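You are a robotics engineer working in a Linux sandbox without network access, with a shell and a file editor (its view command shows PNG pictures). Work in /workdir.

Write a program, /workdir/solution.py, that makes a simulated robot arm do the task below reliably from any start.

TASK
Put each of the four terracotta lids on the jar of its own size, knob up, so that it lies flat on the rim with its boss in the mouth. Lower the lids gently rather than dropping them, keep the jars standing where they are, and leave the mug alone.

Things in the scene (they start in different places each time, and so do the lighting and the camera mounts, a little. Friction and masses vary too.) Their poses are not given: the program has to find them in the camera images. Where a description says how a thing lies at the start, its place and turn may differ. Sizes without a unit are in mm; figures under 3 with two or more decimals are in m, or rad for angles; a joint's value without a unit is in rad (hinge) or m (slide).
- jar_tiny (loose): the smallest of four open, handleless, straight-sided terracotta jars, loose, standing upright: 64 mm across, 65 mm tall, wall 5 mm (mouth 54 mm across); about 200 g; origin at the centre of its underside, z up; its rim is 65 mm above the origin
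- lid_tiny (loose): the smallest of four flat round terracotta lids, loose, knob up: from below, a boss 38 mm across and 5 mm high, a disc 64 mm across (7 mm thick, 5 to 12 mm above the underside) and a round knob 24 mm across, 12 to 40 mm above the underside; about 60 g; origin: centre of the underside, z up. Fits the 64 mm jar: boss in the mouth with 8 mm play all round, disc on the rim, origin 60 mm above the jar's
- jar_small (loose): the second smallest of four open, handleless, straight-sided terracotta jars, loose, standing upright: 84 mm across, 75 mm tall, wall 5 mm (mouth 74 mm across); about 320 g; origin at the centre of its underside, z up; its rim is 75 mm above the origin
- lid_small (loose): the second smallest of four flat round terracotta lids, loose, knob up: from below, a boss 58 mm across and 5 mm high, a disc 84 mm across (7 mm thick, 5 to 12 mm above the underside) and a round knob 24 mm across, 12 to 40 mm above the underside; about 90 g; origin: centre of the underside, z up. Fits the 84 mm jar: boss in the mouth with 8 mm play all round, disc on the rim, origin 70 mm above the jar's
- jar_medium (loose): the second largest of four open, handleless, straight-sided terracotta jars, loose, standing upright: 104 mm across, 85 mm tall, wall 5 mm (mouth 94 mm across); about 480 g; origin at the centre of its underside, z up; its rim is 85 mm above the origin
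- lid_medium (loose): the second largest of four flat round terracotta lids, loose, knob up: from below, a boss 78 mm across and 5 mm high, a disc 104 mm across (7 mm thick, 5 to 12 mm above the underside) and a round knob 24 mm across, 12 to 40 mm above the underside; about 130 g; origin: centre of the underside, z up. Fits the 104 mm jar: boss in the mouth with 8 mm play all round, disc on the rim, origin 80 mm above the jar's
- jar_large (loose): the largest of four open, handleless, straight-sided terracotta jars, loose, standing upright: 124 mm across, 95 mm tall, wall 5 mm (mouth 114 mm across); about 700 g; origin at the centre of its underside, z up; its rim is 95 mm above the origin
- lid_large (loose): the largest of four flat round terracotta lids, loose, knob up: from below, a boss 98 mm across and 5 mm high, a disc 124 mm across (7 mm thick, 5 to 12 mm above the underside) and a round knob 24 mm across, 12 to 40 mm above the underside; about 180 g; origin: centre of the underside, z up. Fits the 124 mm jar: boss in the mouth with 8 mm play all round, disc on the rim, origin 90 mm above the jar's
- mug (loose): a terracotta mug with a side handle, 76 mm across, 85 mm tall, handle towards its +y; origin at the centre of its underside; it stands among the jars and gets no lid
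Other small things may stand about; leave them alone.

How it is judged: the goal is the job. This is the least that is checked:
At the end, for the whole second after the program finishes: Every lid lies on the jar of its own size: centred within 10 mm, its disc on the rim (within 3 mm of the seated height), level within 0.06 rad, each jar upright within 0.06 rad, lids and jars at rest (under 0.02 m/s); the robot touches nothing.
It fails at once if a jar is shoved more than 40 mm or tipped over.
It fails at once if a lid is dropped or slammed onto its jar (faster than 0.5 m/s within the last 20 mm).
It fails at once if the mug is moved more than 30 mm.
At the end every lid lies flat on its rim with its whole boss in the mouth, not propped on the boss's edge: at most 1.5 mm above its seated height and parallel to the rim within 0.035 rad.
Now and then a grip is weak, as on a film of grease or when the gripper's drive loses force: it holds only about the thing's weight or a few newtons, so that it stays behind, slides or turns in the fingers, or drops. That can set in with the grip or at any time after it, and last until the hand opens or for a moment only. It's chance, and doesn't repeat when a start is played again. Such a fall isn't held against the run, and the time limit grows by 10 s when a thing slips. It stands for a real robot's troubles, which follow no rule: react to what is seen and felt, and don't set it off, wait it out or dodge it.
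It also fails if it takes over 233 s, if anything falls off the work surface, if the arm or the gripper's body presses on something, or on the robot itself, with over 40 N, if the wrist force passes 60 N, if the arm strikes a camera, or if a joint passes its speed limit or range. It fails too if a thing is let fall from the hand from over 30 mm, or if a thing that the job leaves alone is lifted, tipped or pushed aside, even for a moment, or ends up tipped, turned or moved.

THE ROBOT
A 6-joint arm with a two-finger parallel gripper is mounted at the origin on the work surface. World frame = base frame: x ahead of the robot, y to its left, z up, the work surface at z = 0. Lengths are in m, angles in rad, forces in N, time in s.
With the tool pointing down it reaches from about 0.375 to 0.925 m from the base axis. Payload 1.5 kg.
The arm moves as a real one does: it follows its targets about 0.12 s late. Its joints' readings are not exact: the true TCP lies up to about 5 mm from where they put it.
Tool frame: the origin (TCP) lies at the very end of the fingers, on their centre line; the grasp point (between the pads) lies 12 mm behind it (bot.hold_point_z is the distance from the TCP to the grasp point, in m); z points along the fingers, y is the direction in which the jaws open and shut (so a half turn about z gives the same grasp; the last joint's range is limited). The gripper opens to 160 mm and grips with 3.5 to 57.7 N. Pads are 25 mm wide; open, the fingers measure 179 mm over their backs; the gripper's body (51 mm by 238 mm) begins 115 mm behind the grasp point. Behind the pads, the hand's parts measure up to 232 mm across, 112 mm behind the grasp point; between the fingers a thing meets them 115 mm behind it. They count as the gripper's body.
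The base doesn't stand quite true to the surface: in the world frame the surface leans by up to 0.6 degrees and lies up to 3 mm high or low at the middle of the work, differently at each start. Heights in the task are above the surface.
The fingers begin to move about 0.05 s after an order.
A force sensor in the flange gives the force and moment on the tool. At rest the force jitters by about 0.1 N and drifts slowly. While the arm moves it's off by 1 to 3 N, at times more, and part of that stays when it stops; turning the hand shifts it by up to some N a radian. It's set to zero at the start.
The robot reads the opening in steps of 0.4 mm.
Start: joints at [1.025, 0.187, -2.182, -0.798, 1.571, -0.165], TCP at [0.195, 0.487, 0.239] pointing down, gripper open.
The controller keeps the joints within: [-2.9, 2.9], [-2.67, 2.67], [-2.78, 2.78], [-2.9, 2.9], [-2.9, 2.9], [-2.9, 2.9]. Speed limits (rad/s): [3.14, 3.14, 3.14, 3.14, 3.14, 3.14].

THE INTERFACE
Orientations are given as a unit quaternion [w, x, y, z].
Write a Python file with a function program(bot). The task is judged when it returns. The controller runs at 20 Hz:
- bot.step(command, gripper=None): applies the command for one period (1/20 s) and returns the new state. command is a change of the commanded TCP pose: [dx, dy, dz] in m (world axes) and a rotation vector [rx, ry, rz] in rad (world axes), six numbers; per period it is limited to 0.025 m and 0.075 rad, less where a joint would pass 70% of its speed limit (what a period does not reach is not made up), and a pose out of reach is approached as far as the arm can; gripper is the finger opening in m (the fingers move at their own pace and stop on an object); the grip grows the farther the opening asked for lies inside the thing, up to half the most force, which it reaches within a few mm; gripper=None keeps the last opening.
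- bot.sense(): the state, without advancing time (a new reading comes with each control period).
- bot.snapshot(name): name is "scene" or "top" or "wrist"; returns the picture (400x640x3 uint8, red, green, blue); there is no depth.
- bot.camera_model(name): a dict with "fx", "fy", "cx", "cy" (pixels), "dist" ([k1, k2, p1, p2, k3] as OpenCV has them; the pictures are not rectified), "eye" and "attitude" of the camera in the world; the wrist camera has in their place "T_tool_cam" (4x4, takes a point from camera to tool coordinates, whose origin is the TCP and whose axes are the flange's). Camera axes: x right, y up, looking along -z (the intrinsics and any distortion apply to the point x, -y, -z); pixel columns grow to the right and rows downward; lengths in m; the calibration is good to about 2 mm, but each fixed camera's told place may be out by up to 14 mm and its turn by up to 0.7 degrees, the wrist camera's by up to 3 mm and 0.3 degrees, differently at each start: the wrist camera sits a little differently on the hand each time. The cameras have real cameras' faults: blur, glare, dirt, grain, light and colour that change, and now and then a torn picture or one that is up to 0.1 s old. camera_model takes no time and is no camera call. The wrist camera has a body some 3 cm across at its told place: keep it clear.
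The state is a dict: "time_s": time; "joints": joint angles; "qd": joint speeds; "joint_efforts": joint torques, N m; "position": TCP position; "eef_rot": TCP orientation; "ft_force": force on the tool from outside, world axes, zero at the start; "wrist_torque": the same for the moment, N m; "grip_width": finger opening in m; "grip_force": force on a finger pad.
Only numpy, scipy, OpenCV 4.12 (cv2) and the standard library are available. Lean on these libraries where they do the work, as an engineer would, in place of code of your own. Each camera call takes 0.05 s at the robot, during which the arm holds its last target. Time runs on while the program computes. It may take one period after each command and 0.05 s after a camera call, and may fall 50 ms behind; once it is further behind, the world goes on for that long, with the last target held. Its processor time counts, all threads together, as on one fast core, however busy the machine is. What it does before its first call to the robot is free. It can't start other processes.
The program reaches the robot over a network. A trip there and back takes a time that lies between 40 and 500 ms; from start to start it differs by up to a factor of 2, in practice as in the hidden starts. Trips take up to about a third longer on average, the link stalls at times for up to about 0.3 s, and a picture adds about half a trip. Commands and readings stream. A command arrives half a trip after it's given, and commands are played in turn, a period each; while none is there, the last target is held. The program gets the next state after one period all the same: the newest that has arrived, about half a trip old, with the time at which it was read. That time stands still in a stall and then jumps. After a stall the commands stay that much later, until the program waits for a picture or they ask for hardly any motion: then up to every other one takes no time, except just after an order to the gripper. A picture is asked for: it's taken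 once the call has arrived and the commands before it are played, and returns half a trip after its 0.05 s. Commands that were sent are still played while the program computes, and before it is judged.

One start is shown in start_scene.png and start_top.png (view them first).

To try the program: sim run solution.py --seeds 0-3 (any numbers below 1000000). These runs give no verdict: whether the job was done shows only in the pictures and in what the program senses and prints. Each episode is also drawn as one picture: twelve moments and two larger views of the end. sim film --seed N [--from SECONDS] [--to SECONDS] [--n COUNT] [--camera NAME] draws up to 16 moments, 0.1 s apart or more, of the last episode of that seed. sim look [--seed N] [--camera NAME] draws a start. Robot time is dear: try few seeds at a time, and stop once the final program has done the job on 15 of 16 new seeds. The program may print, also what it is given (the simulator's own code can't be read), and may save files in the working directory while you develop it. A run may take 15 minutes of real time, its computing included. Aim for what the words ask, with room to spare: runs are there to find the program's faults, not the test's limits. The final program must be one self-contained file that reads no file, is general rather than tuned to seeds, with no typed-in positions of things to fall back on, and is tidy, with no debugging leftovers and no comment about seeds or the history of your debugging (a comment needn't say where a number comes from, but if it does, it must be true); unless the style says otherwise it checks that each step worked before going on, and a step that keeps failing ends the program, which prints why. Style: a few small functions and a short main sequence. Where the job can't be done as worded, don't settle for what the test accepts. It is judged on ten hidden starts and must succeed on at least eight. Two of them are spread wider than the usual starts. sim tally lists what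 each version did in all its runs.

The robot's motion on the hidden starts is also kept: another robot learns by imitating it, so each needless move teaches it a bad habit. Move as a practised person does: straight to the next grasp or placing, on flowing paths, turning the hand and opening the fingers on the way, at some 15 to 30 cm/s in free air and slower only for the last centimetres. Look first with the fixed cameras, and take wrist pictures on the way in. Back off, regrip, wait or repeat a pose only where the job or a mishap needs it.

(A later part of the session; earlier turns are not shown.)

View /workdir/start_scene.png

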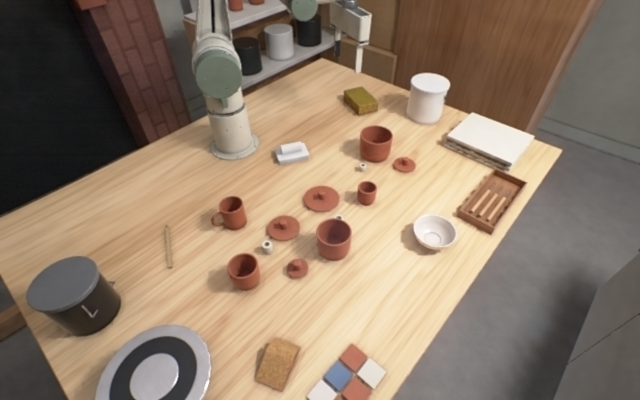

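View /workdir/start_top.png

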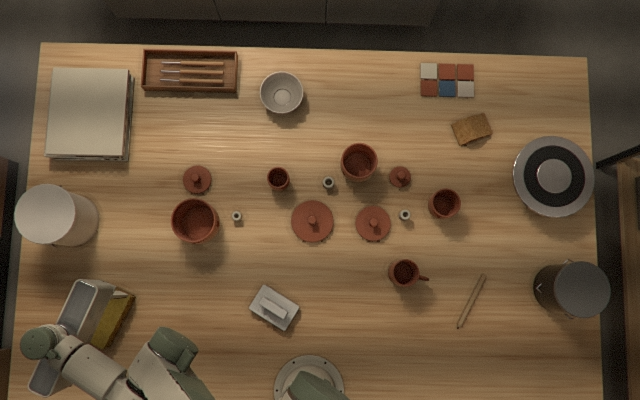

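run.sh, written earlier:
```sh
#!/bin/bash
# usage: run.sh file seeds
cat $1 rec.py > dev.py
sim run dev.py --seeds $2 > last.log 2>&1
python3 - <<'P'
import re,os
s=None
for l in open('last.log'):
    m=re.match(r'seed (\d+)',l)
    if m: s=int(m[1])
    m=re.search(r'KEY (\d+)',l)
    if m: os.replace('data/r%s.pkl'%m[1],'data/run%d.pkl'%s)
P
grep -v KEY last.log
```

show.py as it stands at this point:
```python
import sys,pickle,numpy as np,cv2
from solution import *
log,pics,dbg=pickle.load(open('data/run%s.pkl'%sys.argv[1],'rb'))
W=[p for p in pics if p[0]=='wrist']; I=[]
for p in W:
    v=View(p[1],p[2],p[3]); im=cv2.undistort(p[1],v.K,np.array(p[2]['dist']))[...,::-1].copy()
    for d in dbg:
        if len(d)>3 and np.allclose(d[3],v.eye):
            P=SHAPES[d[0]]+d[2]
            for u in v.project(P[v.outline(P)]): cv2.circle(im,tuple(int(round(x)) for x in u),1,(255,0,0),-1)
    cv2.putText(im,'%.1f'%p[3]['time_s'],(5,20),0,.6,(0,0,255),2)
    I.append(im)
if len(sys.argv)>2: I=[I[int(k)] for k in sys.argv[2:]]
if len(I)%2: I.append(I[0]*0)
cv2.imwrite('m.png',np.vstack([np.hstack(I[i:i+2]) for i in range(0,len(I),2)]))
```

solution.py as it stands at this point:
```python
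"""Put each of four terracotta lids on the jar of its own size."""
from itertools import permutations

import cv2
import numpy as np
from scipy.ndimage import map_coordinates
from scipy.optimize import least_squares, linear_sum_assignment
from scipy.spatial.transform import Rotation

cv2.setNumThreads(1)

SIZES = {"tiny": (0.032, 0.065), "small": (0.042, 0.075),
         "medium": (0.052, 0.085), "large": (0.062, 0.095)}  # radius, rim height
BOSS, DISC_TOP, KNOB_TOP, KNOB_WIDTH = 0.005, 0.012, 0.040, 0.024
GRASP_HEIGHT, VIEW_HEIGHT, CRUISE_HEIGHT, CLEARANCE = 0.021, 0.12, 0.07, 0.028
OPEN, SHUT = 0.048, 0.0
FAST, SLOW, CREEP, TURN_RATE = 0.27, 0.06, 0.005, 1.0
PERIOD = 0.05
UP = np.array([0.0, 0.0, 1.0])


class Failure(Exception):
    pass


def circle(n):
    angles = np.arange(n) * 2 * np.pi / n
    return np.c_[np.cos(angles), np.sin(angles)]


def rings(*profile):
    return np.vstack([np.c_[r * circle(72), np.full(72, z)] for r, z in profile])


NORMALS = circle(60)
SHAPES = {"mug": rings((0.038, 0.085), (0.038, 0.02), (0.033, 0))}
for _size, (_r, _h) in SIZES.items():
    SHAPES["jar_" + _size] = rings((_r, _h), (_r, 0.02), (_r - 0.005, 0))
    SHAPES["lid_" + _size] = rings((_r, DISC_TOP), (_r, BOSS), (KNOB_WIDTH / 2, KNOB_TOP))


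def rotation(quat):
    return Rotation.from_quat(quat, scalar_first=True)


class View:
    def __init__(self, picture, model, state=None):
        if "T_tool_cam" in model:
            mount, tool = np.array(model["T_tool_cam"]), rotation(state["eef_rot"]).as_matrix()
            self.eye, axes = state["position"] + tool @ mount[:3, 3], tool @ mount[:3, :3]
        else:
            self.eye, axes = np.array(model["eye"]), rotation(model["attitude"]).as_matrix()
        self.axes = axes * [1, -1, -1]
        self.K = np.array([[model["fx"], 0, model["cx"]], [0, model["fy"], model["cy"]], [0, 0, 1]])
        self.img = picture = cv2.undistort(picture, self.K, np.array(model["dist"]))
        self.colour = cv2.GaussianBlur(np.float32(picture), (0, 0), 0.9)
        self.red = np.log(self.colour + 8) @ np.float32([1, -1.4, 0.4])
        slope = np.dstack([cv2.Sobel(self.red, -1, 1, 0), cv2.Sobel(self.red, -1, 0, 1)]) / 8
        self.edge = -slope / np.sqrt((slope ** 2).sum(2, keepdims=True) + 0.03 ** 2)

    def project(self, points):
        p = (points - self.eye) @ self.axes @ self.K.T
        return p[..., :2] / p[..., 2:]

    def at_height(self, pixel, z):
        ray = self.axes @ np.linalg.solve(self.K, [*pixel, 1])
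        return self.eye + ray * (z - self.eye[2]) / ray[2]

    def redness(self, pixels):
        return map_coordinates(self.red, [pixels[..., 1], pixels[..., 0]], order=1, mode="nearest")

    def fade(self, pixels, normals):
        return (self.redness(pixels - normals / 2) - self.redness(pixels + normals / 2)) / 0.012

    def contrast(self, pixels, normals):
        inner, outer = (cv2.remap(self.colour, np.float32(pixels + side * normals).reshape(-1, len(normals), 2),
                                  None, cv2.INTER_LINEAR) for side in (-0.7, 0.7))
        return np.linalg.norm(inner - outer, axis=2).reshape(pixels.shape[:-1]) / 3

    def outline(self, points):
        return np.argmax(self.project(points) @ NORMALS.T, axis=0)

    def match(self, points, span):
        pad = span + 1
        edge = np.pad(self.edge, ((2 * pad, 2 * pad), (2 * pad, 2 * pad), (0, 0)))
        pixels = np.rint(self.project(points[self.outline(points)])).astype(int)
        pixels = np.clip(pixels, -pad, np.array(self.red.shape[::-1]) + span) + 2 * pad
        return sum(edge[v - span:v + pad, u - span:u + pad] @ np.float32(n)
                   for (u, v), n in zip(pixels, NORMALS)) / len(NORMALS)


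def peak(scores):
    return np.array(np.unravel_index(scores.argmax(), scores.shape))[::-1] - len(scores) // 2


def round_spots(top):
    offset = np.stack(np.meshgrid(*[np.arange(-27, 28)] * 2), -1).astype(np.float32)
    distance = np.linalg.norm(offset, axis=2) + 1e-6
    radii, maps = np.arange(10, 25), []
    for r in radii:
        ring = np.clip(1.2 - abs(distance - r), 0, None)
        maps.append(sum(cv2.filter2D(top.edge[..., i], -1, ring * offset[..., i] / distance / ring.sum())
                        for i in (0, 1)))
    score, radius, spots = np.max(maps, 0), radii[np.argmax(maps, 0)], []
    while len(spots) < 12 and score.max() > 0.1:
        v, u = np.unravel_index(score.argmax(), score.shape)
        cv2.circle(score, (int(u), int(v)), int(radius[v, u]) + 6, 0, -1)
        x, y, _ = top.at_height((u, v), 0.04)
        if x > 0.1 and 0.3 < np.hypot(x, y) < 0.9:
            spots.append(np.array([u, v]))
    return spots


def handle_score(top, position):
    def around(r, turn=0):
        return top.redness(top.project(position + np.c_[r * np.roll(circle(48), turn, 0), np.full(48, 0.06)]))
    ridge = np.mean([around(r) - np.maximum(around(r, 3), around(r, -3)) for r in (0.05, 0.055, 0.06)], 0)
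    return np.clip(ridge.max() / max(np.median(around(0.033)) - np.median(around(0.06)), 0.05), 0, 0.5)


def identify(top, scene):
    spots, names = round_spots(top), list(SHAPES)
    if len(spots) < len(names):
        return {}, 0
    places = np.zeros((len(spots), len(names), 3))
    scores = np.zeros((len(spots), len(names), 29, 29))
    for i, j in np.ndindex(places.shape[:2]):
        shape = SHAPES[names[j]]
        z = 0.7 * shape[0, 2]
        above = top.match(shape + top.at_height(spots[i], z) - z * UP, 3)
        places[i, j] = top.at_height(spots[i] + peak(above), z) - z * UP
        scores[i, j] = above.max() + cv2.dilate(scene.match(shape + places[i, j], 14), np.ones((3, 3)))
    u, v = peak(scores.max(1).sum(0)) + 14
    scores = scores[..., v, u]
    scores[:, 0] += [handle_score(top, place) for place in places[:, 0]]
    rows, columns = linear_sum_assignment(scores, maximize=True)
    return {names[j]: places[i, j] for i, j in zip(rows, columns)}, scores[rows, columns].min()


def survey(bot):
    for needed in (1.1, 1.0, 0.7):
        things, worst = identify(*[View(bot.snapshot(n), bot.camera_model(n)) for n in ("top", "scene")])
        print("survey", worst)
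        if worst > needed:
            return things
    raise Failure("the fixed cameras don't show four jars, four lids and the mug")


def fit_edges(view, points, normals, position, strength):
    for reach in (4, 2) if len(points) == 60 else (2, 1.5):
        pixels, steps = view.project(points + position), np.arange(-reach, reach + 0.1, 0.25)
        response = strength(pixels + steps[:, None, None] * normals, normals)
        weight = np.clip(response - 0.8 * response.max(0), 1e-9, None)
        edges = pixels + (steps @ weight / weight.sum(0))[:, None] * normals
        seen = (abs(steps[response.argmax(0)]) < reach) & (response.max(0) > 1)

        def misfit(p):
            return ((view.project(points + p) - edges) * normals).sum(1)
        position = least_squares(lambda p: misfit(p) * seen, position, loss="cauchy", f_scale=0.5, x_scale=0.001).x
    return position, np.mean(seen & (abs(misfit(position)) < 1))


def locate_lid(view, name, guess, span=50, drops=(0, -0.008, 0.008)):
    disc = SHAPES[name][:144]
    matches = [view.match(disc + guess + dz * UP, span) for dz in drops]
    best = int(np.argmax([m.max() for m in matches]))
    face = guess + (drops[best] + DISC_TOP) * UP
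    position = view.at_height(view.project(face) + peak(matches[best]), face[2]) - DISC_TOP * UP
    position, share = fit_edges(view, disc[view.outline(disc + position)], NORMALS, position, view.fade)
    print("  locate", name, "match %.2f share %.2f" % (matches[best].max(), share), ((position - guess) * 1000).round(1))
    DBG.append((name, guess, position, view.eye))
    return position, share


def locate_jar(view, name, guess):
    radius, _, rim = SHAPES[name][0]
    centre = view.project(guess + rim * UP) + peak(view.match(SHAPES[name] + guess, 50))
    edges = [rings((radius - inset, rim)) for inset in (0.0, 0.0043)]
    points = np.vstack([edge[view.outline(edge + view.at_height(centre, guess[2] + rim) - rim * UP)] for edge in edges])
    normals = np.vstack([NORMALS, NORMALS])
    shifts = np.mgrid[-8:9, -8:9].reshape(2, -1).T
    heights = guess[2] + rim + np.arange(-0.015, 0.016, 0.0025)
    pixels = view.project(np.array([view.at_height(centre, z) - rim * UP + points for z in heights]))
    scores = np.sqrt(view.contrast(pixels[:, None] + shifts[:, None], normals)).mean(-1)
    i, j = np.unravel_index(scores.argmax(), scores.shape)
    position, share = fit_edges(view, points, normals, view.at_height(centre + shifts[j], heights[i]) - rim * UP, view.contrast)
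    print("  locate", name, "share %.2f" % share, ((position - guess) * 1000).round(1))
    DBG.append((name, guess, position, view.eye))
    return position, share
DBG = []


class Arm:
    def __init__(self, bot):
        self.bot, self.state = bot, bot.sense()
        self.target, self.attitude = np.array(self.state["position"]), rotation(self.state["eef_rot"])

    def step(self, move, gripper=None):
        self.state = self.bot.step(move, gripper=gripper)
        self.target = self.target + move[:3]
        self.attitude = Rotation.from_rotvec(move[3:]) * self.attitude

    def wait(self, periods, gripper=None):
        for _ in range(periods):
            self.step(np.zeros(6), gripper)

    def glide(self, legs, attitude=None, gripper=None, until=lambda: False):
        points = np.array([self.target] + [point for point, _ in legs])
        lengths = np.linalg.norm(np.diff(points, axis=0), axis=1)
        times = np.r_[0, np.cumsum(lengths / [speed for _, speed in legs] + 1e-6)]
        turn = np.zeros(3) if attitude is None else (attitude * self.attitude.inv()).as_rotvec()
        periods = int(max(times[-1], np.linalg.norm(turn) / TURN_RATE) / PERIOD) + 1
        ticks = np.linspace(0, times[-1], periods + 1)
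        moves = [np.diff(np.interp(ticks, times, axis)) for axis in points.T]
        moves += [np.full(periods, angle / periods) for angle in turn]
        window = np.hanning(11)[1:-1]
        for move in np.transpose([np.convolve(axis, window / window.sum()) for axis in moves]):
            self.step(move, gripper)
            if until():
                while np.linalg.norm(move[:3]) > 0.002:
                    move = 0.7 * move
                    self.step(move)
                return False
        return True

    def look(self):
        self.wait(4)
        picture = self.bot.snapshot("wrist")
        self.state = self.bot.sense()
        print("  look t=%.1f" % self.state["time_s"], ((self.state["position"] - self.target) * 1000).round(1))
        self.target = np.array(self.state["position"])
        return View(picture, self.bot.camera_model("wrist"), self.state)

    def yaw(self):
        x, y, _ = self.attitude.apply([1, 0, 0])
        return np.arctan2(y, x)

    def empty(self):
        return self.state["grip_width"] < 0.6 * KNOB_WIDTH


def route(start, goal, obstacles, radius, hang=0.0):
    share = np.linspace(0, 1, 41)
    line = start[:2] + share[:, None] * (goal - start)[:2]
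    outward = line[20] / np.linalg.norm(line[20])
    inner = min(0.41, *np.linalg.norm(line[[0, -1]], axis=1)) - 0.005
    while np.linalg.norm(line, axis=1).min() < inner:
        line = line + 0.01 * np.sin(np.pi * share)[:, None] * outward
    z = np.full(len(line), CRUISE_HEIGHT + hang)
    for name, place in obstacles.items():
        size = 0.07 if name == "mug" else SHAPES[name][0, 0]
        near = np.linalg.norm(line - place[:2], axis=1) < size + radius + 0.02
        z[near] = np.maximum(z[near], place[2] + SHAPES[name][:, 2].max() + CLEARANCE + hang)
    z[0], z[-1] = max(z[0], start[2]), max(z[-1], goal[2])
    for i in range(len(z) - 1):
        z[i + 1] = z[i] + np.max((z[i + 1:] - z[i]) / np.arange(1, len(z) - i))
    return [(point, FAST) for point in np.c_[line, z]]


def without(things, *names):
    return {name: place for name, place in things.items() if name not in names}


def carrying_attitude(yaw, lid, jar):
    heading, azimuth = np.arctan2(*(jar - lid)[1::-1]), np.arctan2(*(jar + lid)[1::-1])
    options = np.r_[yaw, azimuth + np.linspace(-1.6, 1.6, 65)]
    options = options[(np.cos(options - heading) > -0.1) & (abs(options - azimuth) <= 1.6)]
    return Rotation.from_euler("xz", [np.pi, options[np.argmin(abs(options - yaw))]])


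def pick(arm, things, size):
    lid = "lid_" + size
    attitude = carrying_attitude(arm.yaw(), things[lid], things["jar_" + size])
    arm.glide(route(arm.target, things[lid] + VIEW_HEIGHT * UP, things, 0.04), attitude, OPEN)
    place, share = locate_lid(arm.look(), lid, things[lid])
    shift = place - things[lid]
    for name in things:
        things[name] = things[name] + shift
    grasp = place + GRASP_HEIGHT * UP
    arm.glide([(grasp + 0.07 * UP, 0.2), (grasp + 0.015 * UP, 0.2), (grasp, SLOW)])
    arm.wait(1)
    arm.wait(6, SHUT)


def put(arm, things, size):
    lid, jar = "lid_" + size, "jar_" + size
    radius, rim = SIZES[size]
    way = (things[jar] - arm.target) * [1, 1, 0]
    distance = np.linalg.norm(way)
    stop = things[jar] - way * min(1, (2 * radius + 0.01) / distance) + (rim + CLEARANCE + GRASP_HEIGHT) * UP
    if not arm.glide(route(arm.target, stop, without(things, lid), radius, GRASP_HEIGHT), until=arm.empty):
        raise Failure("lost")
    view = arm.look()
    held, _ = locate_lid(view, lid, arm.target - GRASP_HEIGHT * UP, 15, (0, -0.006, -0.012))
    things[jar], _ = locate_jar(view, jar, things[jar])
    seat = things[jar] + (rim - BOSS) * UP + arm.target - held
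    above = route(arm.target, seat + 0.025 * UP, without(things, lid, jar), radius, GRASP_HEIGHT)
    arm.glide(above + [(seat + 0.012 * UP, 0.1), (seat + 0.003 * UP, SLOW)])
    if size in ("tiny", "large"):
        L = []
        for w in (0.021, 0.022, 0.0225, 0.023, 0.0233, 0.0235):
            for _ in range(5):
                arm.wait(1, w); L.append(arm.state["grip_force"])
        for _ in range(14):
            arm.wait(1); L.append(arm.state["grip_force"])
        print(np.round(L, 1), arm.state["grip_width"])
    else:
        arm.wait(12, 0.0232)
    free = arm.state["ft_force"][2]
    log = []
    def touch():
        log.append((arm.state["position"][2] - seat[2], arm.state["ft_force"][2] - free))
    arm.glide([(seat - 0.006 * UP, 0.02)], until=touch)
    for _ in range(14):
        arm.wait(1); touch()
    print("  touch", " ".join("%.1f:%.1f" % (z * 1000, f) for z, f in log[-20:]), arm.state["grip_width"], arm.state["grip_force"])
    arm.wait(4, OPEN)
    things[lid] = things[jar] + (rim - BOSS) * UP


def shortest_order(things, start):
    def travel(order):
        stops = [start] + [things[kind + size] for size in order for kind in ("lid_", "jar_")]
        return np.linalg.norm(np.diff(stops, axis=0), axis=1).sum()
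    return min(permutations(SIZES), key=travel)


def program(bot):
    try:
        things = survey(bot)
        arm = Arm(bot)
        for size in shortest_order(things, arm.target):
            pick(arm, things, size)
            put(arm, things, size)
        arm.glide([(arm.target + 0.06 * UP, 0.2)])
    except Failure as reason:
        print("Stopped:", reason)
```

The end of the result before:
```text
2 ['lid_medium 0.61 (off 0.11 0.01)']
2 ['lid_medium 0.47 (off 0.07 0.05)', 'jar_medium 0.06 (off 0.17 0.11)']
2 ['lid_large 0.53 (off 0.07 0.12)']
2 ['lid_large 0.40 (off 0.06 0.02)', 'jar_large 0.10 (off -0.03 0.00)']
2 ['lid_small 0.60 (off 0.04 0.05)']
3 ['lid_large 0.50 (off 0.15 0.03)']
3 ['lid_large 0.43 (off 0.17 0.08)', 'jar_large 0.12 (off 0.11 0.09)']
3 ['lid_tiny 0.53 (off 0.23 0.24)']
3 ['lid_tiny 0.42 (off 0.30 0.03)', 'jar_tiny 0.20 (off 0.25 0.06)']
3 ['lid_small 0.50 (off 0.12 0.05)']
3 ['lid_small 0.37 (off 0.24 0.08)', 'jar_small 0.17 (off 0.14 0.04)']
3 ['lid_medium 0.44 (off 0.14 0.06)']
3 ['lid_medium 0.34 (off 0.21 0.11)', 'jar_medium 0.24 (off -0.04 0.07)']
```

```bash
cd /workdir; cp solution.py old.py; cat > solution.py <<'E'
"""Put each of four terracotta lids on the jar of its own size.

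The fixed cameras tell the jars, the lids and the mug apart. One wrist picture on the way to
a lid places the grasp; one on the way to its jar shows lid and rim together and places the
lid. The touch on the rim confirms the seat. A lid that is lost or in doubt is looked for.
"""
from itertools import permutations

import cv2
import numpy as np
from scipy.ndimage import map_coordinates
from scipy.optimize import least_squares, linear_sum_assignment
from scipy.spatial.transform import Rotation

cv2.setNumThreads(1)

SIZES = {"tiny": (0.032, 0.065), "small": (0.042, 0.075),
         "medium": (0.052, 0.085), "large": (0.062, 0.095)}  # radius, rim height
BOSS, DISC_TOP, KNOB_TOP, KNOB_WIDTH = 0.005, 0.012, 0.040, 0.024
RIM_FACE = 0.0043       # visible width of a jar's rounded rim
GRASP_HEIGHT = 0.021    # fingertips above a lid's underside
VIEW_HEIGHT = 0.12      # fingertips above a lid when it is pictured
CRUISE_HEIGHT = 0.07    # least height of travel: clears the small things standing about
CLEARANCE = 0.028       # above the jars, the lids and the mug
INNER_REACH = 0.40
OPEN, SHUT = 0.046, 0.0
FAST, SLOW, CREEP, TURN_RATE, PERIOD = 0.27, 0.06, 0.016, 1.0, 0.05
ATTEMPTS = 5
UP = np.array([0.0, 0.0, 1.0])


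class Failure(Exception):
    """A step that does not work, however often it is tried."""


def circle(n):
    angles = np.arange(n) * 2 * np.pi / n
    return np.c_[np.cos(angles), np.sin(angles)]


def rings(*profile):
    """Points on a turned shape, from its (radius, height) pairs."""
    return np.vstack([np.c_[r * circle(72), np.full(72, z)] for r, z in profile])


def rotation(quaternion):
    return Rotation.from_quat(quaternion, scalar_first=True)


def flat_distance(a, b):
    return np.linalg.norm((a - b)[..., :2], axis=-1)


NORMALS = circle(60)  # picture directions in which outlines are sampled
SHAPES = {"mug": rings((0.038, 0.085), (0.038, 0.02), (0.033, 0)),
          **{"jar_" + size: rings((r, h), (r, 0.02), (r - 0.005, 0)) for size, (r, h) in SIZES.items()},
          **{"lid_" + size: rings((r, DISC_TOP), (r, BOSS), (KNOB_WIDTH / 2, KNOB_TOP))
             for size, (r, _) in SIZES.items()}}


# ---------------------------------------------------------------- pictures

class View:
    """An undistorted picture with its camera's pose and its edge maps."""

    def __init__(self, picture, model, state=None):
        if "T_tool_cam" in model:
            mount, tool = np.array(model["T_tool_cam"]), rotation(state["eef_rot"]).as_matrix()
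            self.eye, axes = state["position"] + tool @ mount[:3, 3], tool @ mount[:3, :3]
        else:
            self.eye, axes = np.array(model["eye"]), rotation(model["attitude"]).as_matrix()
        self.axes = axes * [1, -1, -1]
        self.lens = np.array([[model["fx"], 0, model["cx"]], [0, model["fy"], model["cy"]], [0, 0, 1]])
        picture = cv2.undistort(picture, self.lens, np.array(model["dist"]))
        self.colour = cv2.GaussianBlur(np.float32(picture), (0, 0), 0.9)
        # A colour ratio that is high on terracotta and about the same on wood, shadow and grey.
        self.red = np.log(self.colour + 8) @ np.float32([1, -1.4, 0.4])
        slope = np.dstack([cv2.Sobel(self.red, -1, 1, 0), cv2.Sobel(self.red, -1, 0, 1)]) / 8
        self.edge = -slope / np.sqrt((slope ** 2).sum(2, keepdims=True) + 0.03 ** 2)

    def project(self, points):
        p = (points - self.eye) @ self.axes @ self.lens.T
        return p[..., :2] / p[..., 2:]

    def at_height(self, pixel, z):
        ray = self.axes @ np.linalg.solve(self.lens, [*pixel, 1])
        return self.eye + ray * (z - self.eye[2]) / ray[2]

    def outline(self, shape, place):
        """The shape's points that lie farthest out in the picture, one for each of NORMALS."""
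        return shape[np.argmax(self.project(shape + place) @ NORMALS.T, axis=0)]

    def redness(self, pixels):
        return map_coordinates(self.red, [pixels[..., 1], pixels[..., 0]], order=1, mode="nearest")

    def fade(self, pixels, normals):
        """How sharply terracotta ends along the normals; noise is about 1 or less."""
        return (self.redness(pixels - normals / 2) - self.redness(pixels + normals / 2)) / 0.012

    def contrast(self, pixels, normals):
        """How sharply the colour changes along the normals; noise is about 1 or less."""
        inner, outer = (cv2.remap(self.colour, np.float32(pixels + side * normals).reshape(-1, len(normals), 2),
                                  None, cv2.INTER_LINEAR) for side in (-0.7, 0.7))
        return np.linalg.norm(inner - outer, axis=2).reshape(pixels.shape[:-1]) / 3

    def match(self, shape, place, span):
        """Agreement (up to 1) of the shape's outline with the edges, for shifts of up to span pixels."""
        pad = 2 * span + 1
        edge = np.pad(self.edge, ((pad, pad), (pad, pad), (0, 0)))
        pixels = np.rint(self.project(self.outline(shape, place) + place)).astype(int)
        corners = np.clip(pixels + span + 1, 0, np.array(self.red.shape[::-1]) + pad)
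        return sum(edge[v:v + pad, u:u + pad] @ np.float32(normal)
                   for (u, v), normal in zip(corners, NORMALS)) / len(NORMALS)


def peak(scores):
    """The pixel shift at which a match is best."""
    return np.array(np.unravel_index(scores.argmax(), scores.shape))[::-1] - len(scores) // 2


def shifts(span):
    return np.mgrid[-span:span + 1, -span:span + 1].reshape(2, -1).T


# ---------------------------------------------------------------- fixed cameras

def round_spots(top):
    """Pixels of the roundest terracotta patches within the arm's reach."""
    offset = np.dstack(np.meshgrid(np.arange(-27, 28), np.arange(-27, 28)))
    distance = np.linalg.norm(offset, axis=2) + 1e-6
    radii, maps = np.arange(10, 26), []
    for r in radii:
        ring = np.clip(1.2 - abs(distance - r), 0, None)
        maps.append(sum(cv2.filter2D(top.edge[..., i], -1, np.float32(ring * offset[..., i] / distance / ring.sum()))
                        for i in (0, 1)))
    score, radius, spots = np.max(maps, 0), radii[np.argmax(maps, 0)], []
    while len(spots) < 12 and score.max() > 0.1:
        v, u = np.unravel_index(score.argmax(), score.shape)
        cv2.circle(score, (int(u), int(v)), int(radius[v, u]) + 6, 0, -1)
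        x, y, _ = top.at_height((u, v), 0.04)
        if x > 0.1 and 0.3 < np.hypot(x, y) < 0.9:
            spots.append(np.array([u, v]))
    return spots


def handle_score(top, place):
    """Up to 0.5 if a narrow terracotta ridge sticks out from the thing, as the mug's handle does."""
    def around(r, turn=0):
        return top.redness(top.project(place + np.c_[r * np.roll(circle(48), turn, 0), np.full(48, 0.06)]))
    ridge = np.mean([around(r) - np.maximum(around(r, 3), around(r, -3)) for r in (0.05, 0.055, 0.06)], 0)
    return np.clip(ridge.max() / max(np.median(around(0.033)) - np.median(around(0.06)), 0.05), 0, 0.5)


def identify(top, scene):
    """Give each thing the spot that suits its outline in both pictures; also the worst score (up to 2)."""
    spots, names = round_spots(top), list(SHAPES)
    if len(spots) < len(names):
        return {}, 0.0
    places = np.zeros((len(spots), len(names), 3))
    scores = np.zeros((len(spots), len(names), 29, 29))
    for i, j in np.ndindex(places.shape[:2]):
        shape = SHAPES[names[j]]
        z = 0.7 * shape[0, 2]
        above = top.match(shape, top.at_height(spots[i], z) - z * UP, 3)
        places[i, j] = top.at_height(spots[i] + peak(above), z) - z * UP
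        scores[i, j] = above.max() + cv2.dilate(scene.match(shape, places[i, j], 14), np.ones((3, 3)))
    u, v = peak(scores.max(1).sum(0)) + 14  # the two cameras' disagreement, common to all things
    scores = scores[..., v, u]
    scores[:, names.index("mug")] += [handle_score(top, place) for place in places[:, names.index("mug")]]
    rows, columns = linear_sum_assignment(scores, maximize=True)
    return {names[j]: places[i, j] for i, j in zip(rows, columns)}, scores[rows, columns].min()


def survey(bot):
    """The places of the jars, the lids and the mug, by name."""
    for needed in (1.1, 1.0, 0.7):
        things, worst = identify(*[View(bot.snapshot(name), bot.camera_model(name)) for name in ("top", "scene")])
        if worst > needed:
            return things
    raise Failure("the fixed cameras don't show four jars, four lids and the mug")


# ---------------------------------------------------------------- wrist camera

def fit_edges(view, points, normals, place, strength, reaches):
    """Move the points onto the edges near them; also the share of those in the picture that fit."""
    for reach in reaches:
        pixels, steps = view.project(points + place), np.arange(-reach, reach + 0.1, 0.25)
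        response = strength(pixels + steps[:, None, None] * normals, normals)
        weight = np.clip(response - 0.8 * response.max(0), 1e-9, None)
        edges = pixels + (steps @ weight / weight.sum(0))[:, None] * normals
        inside = np.all((pixels > 5) & (pixels < np.array(view.red.shape[::-1]) - 5), axis=1)
        seen = inside & (abs(steps[response.argmax(0)]) < reach) & (response.max(0) > 1)

        def misfit(p):
            return ((view.project(points + p) - edges) * normals).sum(1) * seen
        place = least_squares(misfit, place, loss="cauchy", f_scale=0.5, x_scale=0.001, max_nfev=20).x
    return place, np.sum(seen & (abs(misfit(place)) < 1)) / max(inside.sum(), 0.4 * len(points))


def locate_lid(view, lid, guess, span):
    """A lid's place from its disc's outline, within span pixels of the guess, and the fit's share."""
    disc = SHAPES[lid][SHAPES[lid][:, 2] <= DISC_TOP]
    scores, start = max(((view.match(disc, guess + dz * UP, span), guess + dz * UP) for dz in (-0.008, 0, 0.008)),
                        key=lambda option: option[0].max())
    face = start + DISC_TOP * UP
    place = view.at_height(view.project(face) + peak(scores), face[2]) - DISC_TOP * UP
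    return fit_edges(view, view.outline(disc, place), NORMALS, place, view.fade, (4, 2))


def locate_jar(view, jar, guess):
    """A jar's place from both edges of its rim, and the fit's share."""
    radius, _, rim = SHAPES[jar][0]
    centre = view.project(guess + rim * UP) + peak(view.match(SHAPES[jar], guess, 45))
    heights = guess[2] + rim + np.arange(-0.015, 0.016, 0.0025)
    places = np.array([view.at_height(centre, z) - rim * UP for z in heights])
    points = np.vstack([view.outline(rings((r, rim)), places.mean(0)) for r in (radius, radius - RIM_FACE)])
    normals, options = np.vstack([NORMALS, NORMALS]), shifts(8)
    pixels = view.project(places[:, None] + points)[:, None] + options[:, None]
    scores = np.sqrt(view.contrast(pixels, normals)).mean(-1)
    i, j = np.unravel_index(scores.argmax(), scores.shape)
    place = view.at_height(centre + options[j], heights[i]) - rim * UP
    return fit_edges(view, points, normals, place, view.contrast, (2, 1.5))


def knob_score(view, place):
    """How clearly a knob's round top shows where a lid at this place has it."""
    pixels = view.project(view.outline(rings((KNOB_WIDTH / 2, KNOB_TOP)), place) + place) + shifts(7)[:, None]
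    across, along = view.contrast(pixels, NORMALS), view.contrast(pixels, NORMALS[:, ::-1] * [1, -1])
    return ((across - along) / (across + along + 0.5)).mean(1).max()


def search_lid(view, things, lid):
    """A lid's place anywhere near the middle of the picture, on the surface or on other things, or None."""
    span, heights = 180, np.arange(0, 0.125, 0.0125)
    centre = view.project(things[lid])
    maps = [view.match(SHAPES[lid], view.at_height(centre, z + DISC_TOP) - DISC_TOP * UP, span) for z in heights]
    scores, height, found = np.max(maps, 0), heights[np.argmax(maps, 0)], []
    others = view.project(np.array([p for name, p in things.items() if name.startswith("lid") and name != lid]))
    for _ in range(8):
        u, v = peak(scores) + span
        guess = view.at_height(centre + peak(scores), height[v, u] + DISC_TOP) - DISC_TOP * UP
        cv2.circle(scores, (int(u), int(v)), 5, 0, -1)
        place, share = locate_lid(view, lid, guess, 3)
        knob = knob_score(view, place)
        if share > 0.3 and knob > 0.3 and np.linalg.norm(others - view.project(place), axis=1).min() > 20:
            found.append((share + knob, place))
    return max(found, key=lambda option: option[0])[1] if found else None


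# ---------------------------------------------------------------- motion

class Arm:
    """Keeps the commanded pose of the downward-pointing hand and the readings that came back."""

    def __init__(self, bot):
        self.bot, self.readings = bot, []
        self.anchor()
        x, y, _ = self.attitude.apply([1, 0, 0])
        self.yaw = np.arctan2(y, x)

    def anchor(self):
        self.state = self.bot.sense()
        self.readings.append(self.state)
        self.target, self.attitude = np.array(self.state["position"]), rotation(self.state["eef_rot"])

    def step(self, move, gripper=None):
        self.state = self.bot.step(move, gripper=gripper)
        self.readings.append(self.state)
        self.target, self.attitude = self.target + move[:3], Rotation.from_rotvec(move[3:]) * self.attitude

    def wait(self, periods, gripper=None):
        for _ in range(periods):
            self.step(np.zeros(6), gripper)

    def glide(self, legs, gripper=lambda: None, until=lambda: False):
        """Flow through (point, speed) legs while turning to self.yaw; False if until() cut it short."""
        points = np.array([self.target] + [point for point, _ in legs])
        lengths = np.linalg.norm(np.diff(points, axis=0), axis=1)
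        times = np.r_[0, np.cumsum(lengths / [speed for _, speed in legs] + 1e-6)]
        turn = (Rotation.from_euler("xz", [np.pi, self.yaw]) * self.attitude.inv()).as_rotvec()
        periods = int(max(times[-1], np.linalg.norm(turn) / TURN_RATE) / PERIOD) + 1
        moves = [np.diff(np.interp(np.linspace(0, times[-1], periods + 1), times, axis)) for axis in points.T]
        moves += [np.full(periods, angle / periods) for angle in turn]
        window = np.hanning(11)[1:-1]
        for move in np.transpose([np.convolve(axis, window / window.sum()) for axis in moves]):
            self.step(move, gripper())
            if until():
                while np.linalg.norm(move[:3]) > 0.003:
                    move = 0.7 * move
                    self.step(move)
                return False
        return True

    def look(self):
        self.wait(4)  # the arm lags its target, and a picture may be old
        picture = self.bot.snapshot("wrist")
        self.anchor()
        return View(picture, self.bot.camera_model("wrist"), self.state)

    def release(self):
        """Open the fingers and wait until that is read back, and with it all that was felt before."""
        for _ in range(60):
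            self.wait(1, OPEN)
            if self.state["grip_width"] > KNOB_WIDTH + 0.004:
                return
        raise Failure("the fingers don't open")


def empty(state):
    return state["grip_width"] < KNOB_WIDTH - 0.003


def route(start, goal, things, radius=0.04, hang=0.0):
    """Legs to just above the goal: straight but for the base, and drawn taut over what is in the way.

    radius is that of the fingers or their load, hang how far the load reaches below the fingertips.
    """
    share = np.linspace(0, 1, 41)[:, None]
    line = (start + share * (goal - start))[:, :2]
    outward = line[20] / np.linalg.norm(line[20])
    while np.linalg.norm(line, axis=1).min() < min(INNER_REACH, *np.linalg.norm(line[[0, -1]], axis=1)) - 0.005:
        line = line + 0.01 * np.sin(np.pi * share) * outward
    z = np.full(len(line), CRUISE_HEIGHT + hang)
    for name, place in things.items():
        extent = 0.07 if name == "mug" else SHAPES[name][0, 0]
        near = flat_distance(line, place[:2]) < extent + radius + 0.02
        z[near] = np.maximum(z[near], place[2] + SHAPES[name][:, 2].max() + CLEARANCE + hang)
    z[0], z[-1] = max(z[0], start[2]), max(z[-1], goal[2])
    for i in range(len(z) - 1):
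        z[i + 1] = z[i] + np.max((z[i + 1:] - z[i]) / np.arange(1, len(z) - i))
    return [(point, FAST) for point in np.c_[line, z]]


def without(things, *names):
    return {name: place for name, place in things.items() if name not in names}


def carrying_yaw(yaw, lid, jar):
    """The nearest turn of the hand at which the fingers don't hide the jar as the lid comes up to it."""
    heading, azimuth = np.arctan2(*(jar - lid)[1::-1]), np.arctan2(*(jar + lid)[1::-1])
    if np.cos(yaw - heading) > -0.3 and abs(yaw - azimuth) < 1.7:
        return yaw
    options = azimuth + np.linspace(-1.6, 1.6, 65)
    return min(options[np.cos(options - heading) > -0.1], key=lambda option: abs(option - yaw))


# ---------------------------------------------------------------- the job

def seat_of(things, size):
    return things["jar_" + size] + (SIZES[size][1] - BOSS) * UP


def approach(arm, things, size):
    """Go above a lid where the survey saw it and correct the map by it; False if it isn't seen there."""
    lid = "lid_" + size
    arm.yaw = carrying_yaw(arm.yaw, things[lid], things["jar_" + size])
    arm.glide(route(arm.target, things[lid] + VIEW_HEIGHT * UP, things), lambda: OPEN)
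    place, share = locate_lid(arm.look(), lid, things[lid], 50)
    error = place - things[lid]
    if share < 0.5 or abs(error[2]) > 0.016:
        return False
    for name in things:
        things[name] = things[name] + error * [1, 1, 0.5]
    things[lid] = place
    return True


def find_again(arm, things, size):
    """Look for a lid from higher up, above where it was last known."""
    lid, surface = "lid_" + size, things["jar_" + size][2]
    for height in (0.18, 0.24, 0.32):
        arm.glide(route(arm.target, np.r_[things[lid][:2], height], without(things, lid)), lambda: OPEN)
        place = search_lid(view := arm.look(), things, lid)
        if place is not None:
            if place[2] < surface + 0.008:
                place = view.at_height(view.project(place), surface)
            things[lid] = place
            return
    raise Failure(f"the {size} lid isn't to be seen lying knob up")


def grasp(arm, things, size, wary):
    """Come down around the knob and shut the fingers; warily, feeling the way, if the lid may lie askew."""
    hold = things["lid_" + size] + GRASP_HEIGHT * UP
    if not wary:
        arm.glide([(hold + 0.07 * UP, 0.2), (hold + 0.015 * UP, 0.2), (hold, SLOW)])
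    else:
        free = arm.state["ft_force"][2]
        legs = route(arm.target, hold + 0.05 * UP, without(things, "lid_" + size))
        if not arm.glide(legs + [(hold + 0.024 * UP, 0.15), (hold, 0.01)],
                         until=lambda: arm.state["ft_force"][2] > free + 8):
            arm.glide([(arm.state["position"] + 0.002 * UP, SLOW)])
    arm.wait(1)
    arm.wait(6, SHUT)


def carry(arm, things, size):
    """Bring the lid up beside its jar and picture both; the TCP's place for the seat, or None if it's lost."""
    lid, jar, radius = "lid_" + size, "jar_" + size, SIZES[size][0]
    arm.yaw = carrying_yaw(arm.yaw, things[lid], things[jar])
    back = (things[lid] - things[jar]) * [1, 1, 0]
    stop = seat_of(things, size) + back / np.linalg.norm(back) * (2 * radius + 0.01)
    stop[:2] *= max(1, INNER_REACH / np.linalg.norm(stop[:2]))
    for extra in (0, 0.025, 0.05):
        goal = stop + (BOSS + CLEARANCE + GRASP_HEIGHT + extra) * UP
        if not arm.glide(route(arm.target, goal, without(things, lid), radius, GRASP_HEIGHT),
                         until=lambda: empty(arm.state)):
            return None
        view = arm.look()
        if empty(arm.state):
            return None
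        expected = arm.target - (GRASP_HEIGHT + 0.003) * UP
        held, held_share = locate_lid(view, lid, expected, 20)
        place, share = locate_jar(view, jar, things[jar])
        if share > 0.5 and abs(place[2] - things[jar][2]) < 0.014:
            things[jar] = place
            return seat_of(things, size) + arm.target - (held if held_share > 0.3 else expected)
    raise Failure(f"the {size} jar's rim isn't to be seen")


def lower(arm, things, size, seat):
    """Set the lid on its jar and let go; True if it was felt to land at the seated height."""
    first, eased = len(arm.readings), arm.state["grip_width"] + 0.00015
    legs = route(arm.target, seat + (BOSS + CLEARANCE) * UP, without(things, "lid_" + size, "jar_" + size),
                 SIZES[size][0], seat[2] - seat_of(things, size)[2])
    # Readings come late. So the hand creeps once its tips could meet the knob of a lost lid, and
    # the grip is eased at the very end, so that the knob slides before the rim is pressed hard.
    legs += [(seat + 0.020 * UP, SLOW), (seat - 0.0035 * UP, CREEP)]
    if not arm.glide(legs, lambda: eased if arm.target[2] < seat[2] + 0.007 else None, lambda: empty(arm.state)):
        return False
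    arm.wait(3)
    arm.release()
    gap, force = np.transpose([(s["position"][2] - seat[2], s["ft_force"][2]) for s in arm.readings[first:]])
    touching = (gap < 0.020) & (force > np.median(force[gap > 0.006]) + 3)
    return touching.any() and np.median(gap[touching][:2]) < 0.0035


def cover(arm, things, size):
    """Get one lid onto its jar, trying again from wherever it lies after a mishap."""
    lid = "lid_" + size
    in_sight = approach(arm, things, size)
    for _ in range(ATTEMPTS):
        if not in_sight:
            find_again(arm, things, size)
            error = things[lid] - seat_of(things, size)
            if np.linalg.norm(error[:2]) < 0.006 and abs(error[2]) < 0.008:
                return
        grasp(arm, things, size, wary=things[lid][2] > things["jar_" + size][2] + 0.008 and not in_sight)
        arm.readings.clear()
        seat = carry(arm, things, size)
        seated = seat is not None and lower(arm, things, size, seat)
        lost = [state["position"] for state in arm.readings if empty(state)]
        things[lid] = np.r_[lost[0][:2], things[lid][2]] if lost else seat_of(things, size)
        if seated and not lost:
            return
        print(f"The {size} lid", "slipped from the fingers." if lost else "wasn't felt to seat.")
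        in_sight = False
    raise Failure(f"the {size} lid isn't on its jar after {ATTEMPTS} attempts")


def shortest_order(things, start):
    def travel(order):
        stops = [start] + [things[kind + size] for size in order for kind in ("lid_", "jar_")]
        return np.linalg.norm(np.diff(stops, axis=0), axis=1).sum()
    return min(permutations(SIZES), key=travel)


def program(bot):
    try:
        things = survey(bot)
        arm = Arm(bot)
        for size in shortest_order(things, arm.target):
            cover(arm, things, size)
            print(f"The {size} lid is on its jar.")
        arm.glide([(arm.target + 0.06 * UP, 0.2)])
    except Failure as reason:
        print("Stopped:", reason)
E
python3 - <<'E'
s=open('rec.py').read()
s='''
DBG=[]
def _wrap(f):
    def g(view,name,guess,*a):
        p,sh=f(view,name,guess,*a)
        if not a or a[0]>5:
            DBG.append((name,guess,p,view.eye)); print('   ',name,'%.2f'%sh,((p-guess)*1e3).round(1),'knob %.2f'%knob_score(view,p) if a==(50,) else '')
        return p,sh
    return g
locate_lid=_wrap(locate_lid); locate_jar=_wrap(locate_jar)
_sl=search_lid
def search_lid(view,things,lid):
    p=_sl(view,things,lid)
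    if p is not None: DBG.append((lid,things[lid],p,view.eye)); print('    search',((p-things[lid])*1e3).round(1),'from seat',((p-seat_of(things,lid[4:]))*1e3).round(1),'knob %.2f'%knob_score(view,p))
    else: print('    search none')
    return p
_lo=lower
def lower(arm,things,size,seat):
    n=len(arm.readings); r=_lo(arm,things,size,seat); R=arm.readings[n:]
    g,f=np.transpose([(s["position"][2]-seat[2],s["ft_force"][2]) for s in R]); f=f-np.median(f[g>0.006]); t=(g<.02)&(f>3)
    e=R[int(np.argmin(g))]
    print('    touch',(g[t][:1]*1e3).round(1),'peak %.1f low %.1f'%(f.max(),g.min()*1e3),'grip %.1f'%R[int(f.argmax())]['grip_force'],'xy',((R[int(np.argmax(t))]['position']-seat)[:2]*1e3).round(1),'t %.1f'%e['time_s'])
    return r
'''+s
open('rec.py','w').write(s)
E
sed -i 's/v.K,/v.lens,/; s/P\[v.outline(P)\]/v.outline(P,0)/' show.py
./run.sh solution.py 4-7
```

```text
seed 4: ran (47.48 s, 0.78 s of it while the program computed)
  peaks (forces smoothed over 0.04 s; joint_speed as a share of its limit): {'wrist_N': 10.55, 'joint_speed': 0.26}
  printed:
        lid_large 0.90 [12.2 -3.  -0.4] knob 0.50
        lid_large 0.75 [-2.9 -0.3  1.8] 
        jar_large 0.90 [-1.  -5.6  0.6] 
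        touch [-0.2] peak 12.5 low -2.5 grip 5.0 xy [ 1.  -1.8] t 12.8
    The large lid is on its jar.
        lid_tiny 0.95 [ 1.8 -1.6 -4.5] knob 0.41
        lid_tiny 0.80 [-2.9 -0.4  2.3] 
        jar_tiny 0.88 [-2.5  4.2  0.3] 
        touch [] peak 2.2 low -3.3 grip 5.0 xy [ -6.4 -78.3] t 22.9
    The tiny lid wasn't felt to seat.
        search [3.1 0.9 1.5] from seat [3.1 0.9 1.5] knob 0.39
    The tiny lid is on its jar.
        lid_small 0.95 [-0.7  2.9 -1.8] knob 0.45
        lid_small 0.85 [-1.9 -0.4  2.4] 
        jar_small 0.88 [ 0.5 -3.2  2.8] 
        touch [-2.9] peak 3.1 low -3.0 grip 5.0 xy [ 0.3 -0.9] t 34.7
    The small lid is on its jar.
        lid_medium 0.92 [-1.5 -0.3 -0. ] knob 0.50
        lid_medium 0.75 [-1.1 -0.6  3.4] 
        jar_medium 0.91 [ 0.5 -6.7  3. ] 
        touch [-0.8] peak 11.4 low -2.2 grip 5.0 xy [ 0.1 -1.4] t 44.9
    The medium lid is on its jar.
seed 5: ran (44.03 s, 0.61 s of it while the program computed)
  peaks (forces smoothed over 0.04 s; joint_speed as a share of its limit): {'wrist_N': 22.18, 'joint_speed': 0.26}
  printed:
        lid_large 0.87 [ 0.9 -0.4  1.2] knob 0.49
        lid_large 0.73 [-1.1 -1.   1.1] 
        jar_large 0.84 [ 3.4 -5.3 -6.6] 
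        touch [0.4] peak 14.4 low -2.9 grip 5.5 xy [ 0.3 -0.6] t 12.3
    The large lid is on its jar.
        lid_medium 0.95 [  7.8 -10.2  -5.6] knob 0.51
        lid_medium 0.70 [-2.7 -1.4 -1.9] 
        jar_medium 0.93 [-5.3  8.7  0.8] 
        touch [-1.] peak 22.5 low -3.2 grip 12.9 xy [0.3 0.8] t 23.3
    The medium lid is on its jar.
        lid_small 0.75 [-2.7 10.   3. ] knob 0.52
        lid_small 0.82 [-4.2 -1.4 -1.2] 
        jar_small 0.92 [-0.3 -1.5 -1.5] 
        touch [-2.4] peak 6.1 low -3.5 grip 5.3 xy [ 0.9 -0.9] t 32.4
    The small lid is on its jar.
        lid_tiny 1.00 [-2.6 -1.3 -4.2] knob 0.47
        lid_tiny 0.80 [-0.2 -1.1  1.8] 
        jar_tiny 0.93 [ 3.2 -5.8 -3.8] 
        touch [-1.9] peak 7.4 low -3.0 grip 5.5 xy [ 0.6 -1.3] t 41.5
    The tiny lid is on its jar.
seed 6: ran (45.65 s, 0.61 s of it while the program computed)
  peaks (forces smoothed over 0.04 s; joint_speed as a share of its limit): {'wrist_N': 29.4, 'joint_speed': 0.35}
  printed:
        lid_medium 0.92 [8.9 6.4 5.2] knob 0.43
        lid_medium 0.88 [ 0.5 -1.6  0.8] 
        jar_medium 0.84 [ 4.2 -2.9  3.1] 
        touch [-1.7] peak 8.8 low -2.9 grip 12.5 xy [0.8 1. ] t 11.6
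    The medium lid is on its jar.
        lid_large 0.88 [-4.5 -2.7  2.2] knob 0.42
        lid_large 0.55 [-1.8  0.4  1.1] 
        jar_large 0.88 [-4.9  0.3 -1.5] 
        touch [2.2] peak 29.8 low -3.1 grip 13.1 xy [-0.2 -0.4] t 22.9
    The large lid is on its jar.
        lid_small 0.98 [-2.5 -4.1  2. ] knob 0.44
        lid_small 0.80 [-4.2  4.  -3.1] 
        jar_small 0.85 [-4.   3.8 -1.8] 
        touch [-1.5] peak 7.4 low -2.5 grip 11.2 xy [ 0.6 -1. ] t 32.1
    The small lid is on its jar.
        lid_tiny 0.97 [-4.3  3.9 -2.5] knob 0.39
        lid_tiny 0.80 [-1.  -1.2  1.1] 
        jar_tiny 0.84 [ 8.6 -1.1 -1.5] 
        touch [-1.6] peak 12.3 low -3.9 grip 5.3 xy [0.  0.5] t 43.0
    The tiny lid is on its jar.
seed 7: ran (46.26 s, 0.72 s of it while the program computed)
  peaks (forces smoothed over 0.04 s; joint_speed as a share of its limit): {'wrist_N': 24.9, 'joint_speed': 0.26}
  printed:
        lid_large 0.88 [2.6 0.9 6.3] knob 0.54
        lid_large 0.42 [-2.2  0.6 -0.5] 
        jar_large 0.95 [-6.2 -1.9 -5.1] 
        touch [1.9] peak 25.3 low -3.1 grip 12.7 xy [-0.  -0.8] t 12.5
    The large lid is on its jar.
        lid_tiny 0.92 [-2.4 -2.2 -2.4] knob 0.59
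        lid_tiny 0.65 [-2.8 -0.9 -1.7] 
        jar_tiny 0.89 [-0.9  1.4 -3.2] 
        touch [-1.6] peak 10.9 low -3.3 grip 5.2 xy [0.  0.8] t 21.8
    The tiny lid is on its jar.
        lid_small 1.00 [1.7 2.4 2.4] knob 0.54
        lid_small 0.72 [-3.4  0.1 -1.5] 
        jar_small 0.92 [-5.9 -4.8 -5.4] 
        touch [-0.8] peak 13.7 low -4.0 grip 12.6 xy [ 0.3 -1.6] t 32.4
    The small lid is on its jar.
        lid_medium 0.92 [-4.7 -1.9 -2.7] knob 0.52
        lid_medium 0.82 [-0.2  0.7  1.5] 
        jar_medium 0.89 [8.6 0.9 2.3] 
        touch [0.4] peak 10.8 low -3.2 grip 5.2 xy [-0.1  1.1] t 43.7
    The medium lid is on its jar.
seed 4 drawn, picture: /workdir/pics/film_27_4.png
seed 5 drawn, picture: /workdir/pics/film_27_5.png
seed 6 drawn, picture: /workdir/pics/film_27_6.png
seed 7 drawn, picture: /workdir/pics/film_27_7.png
4 run
```

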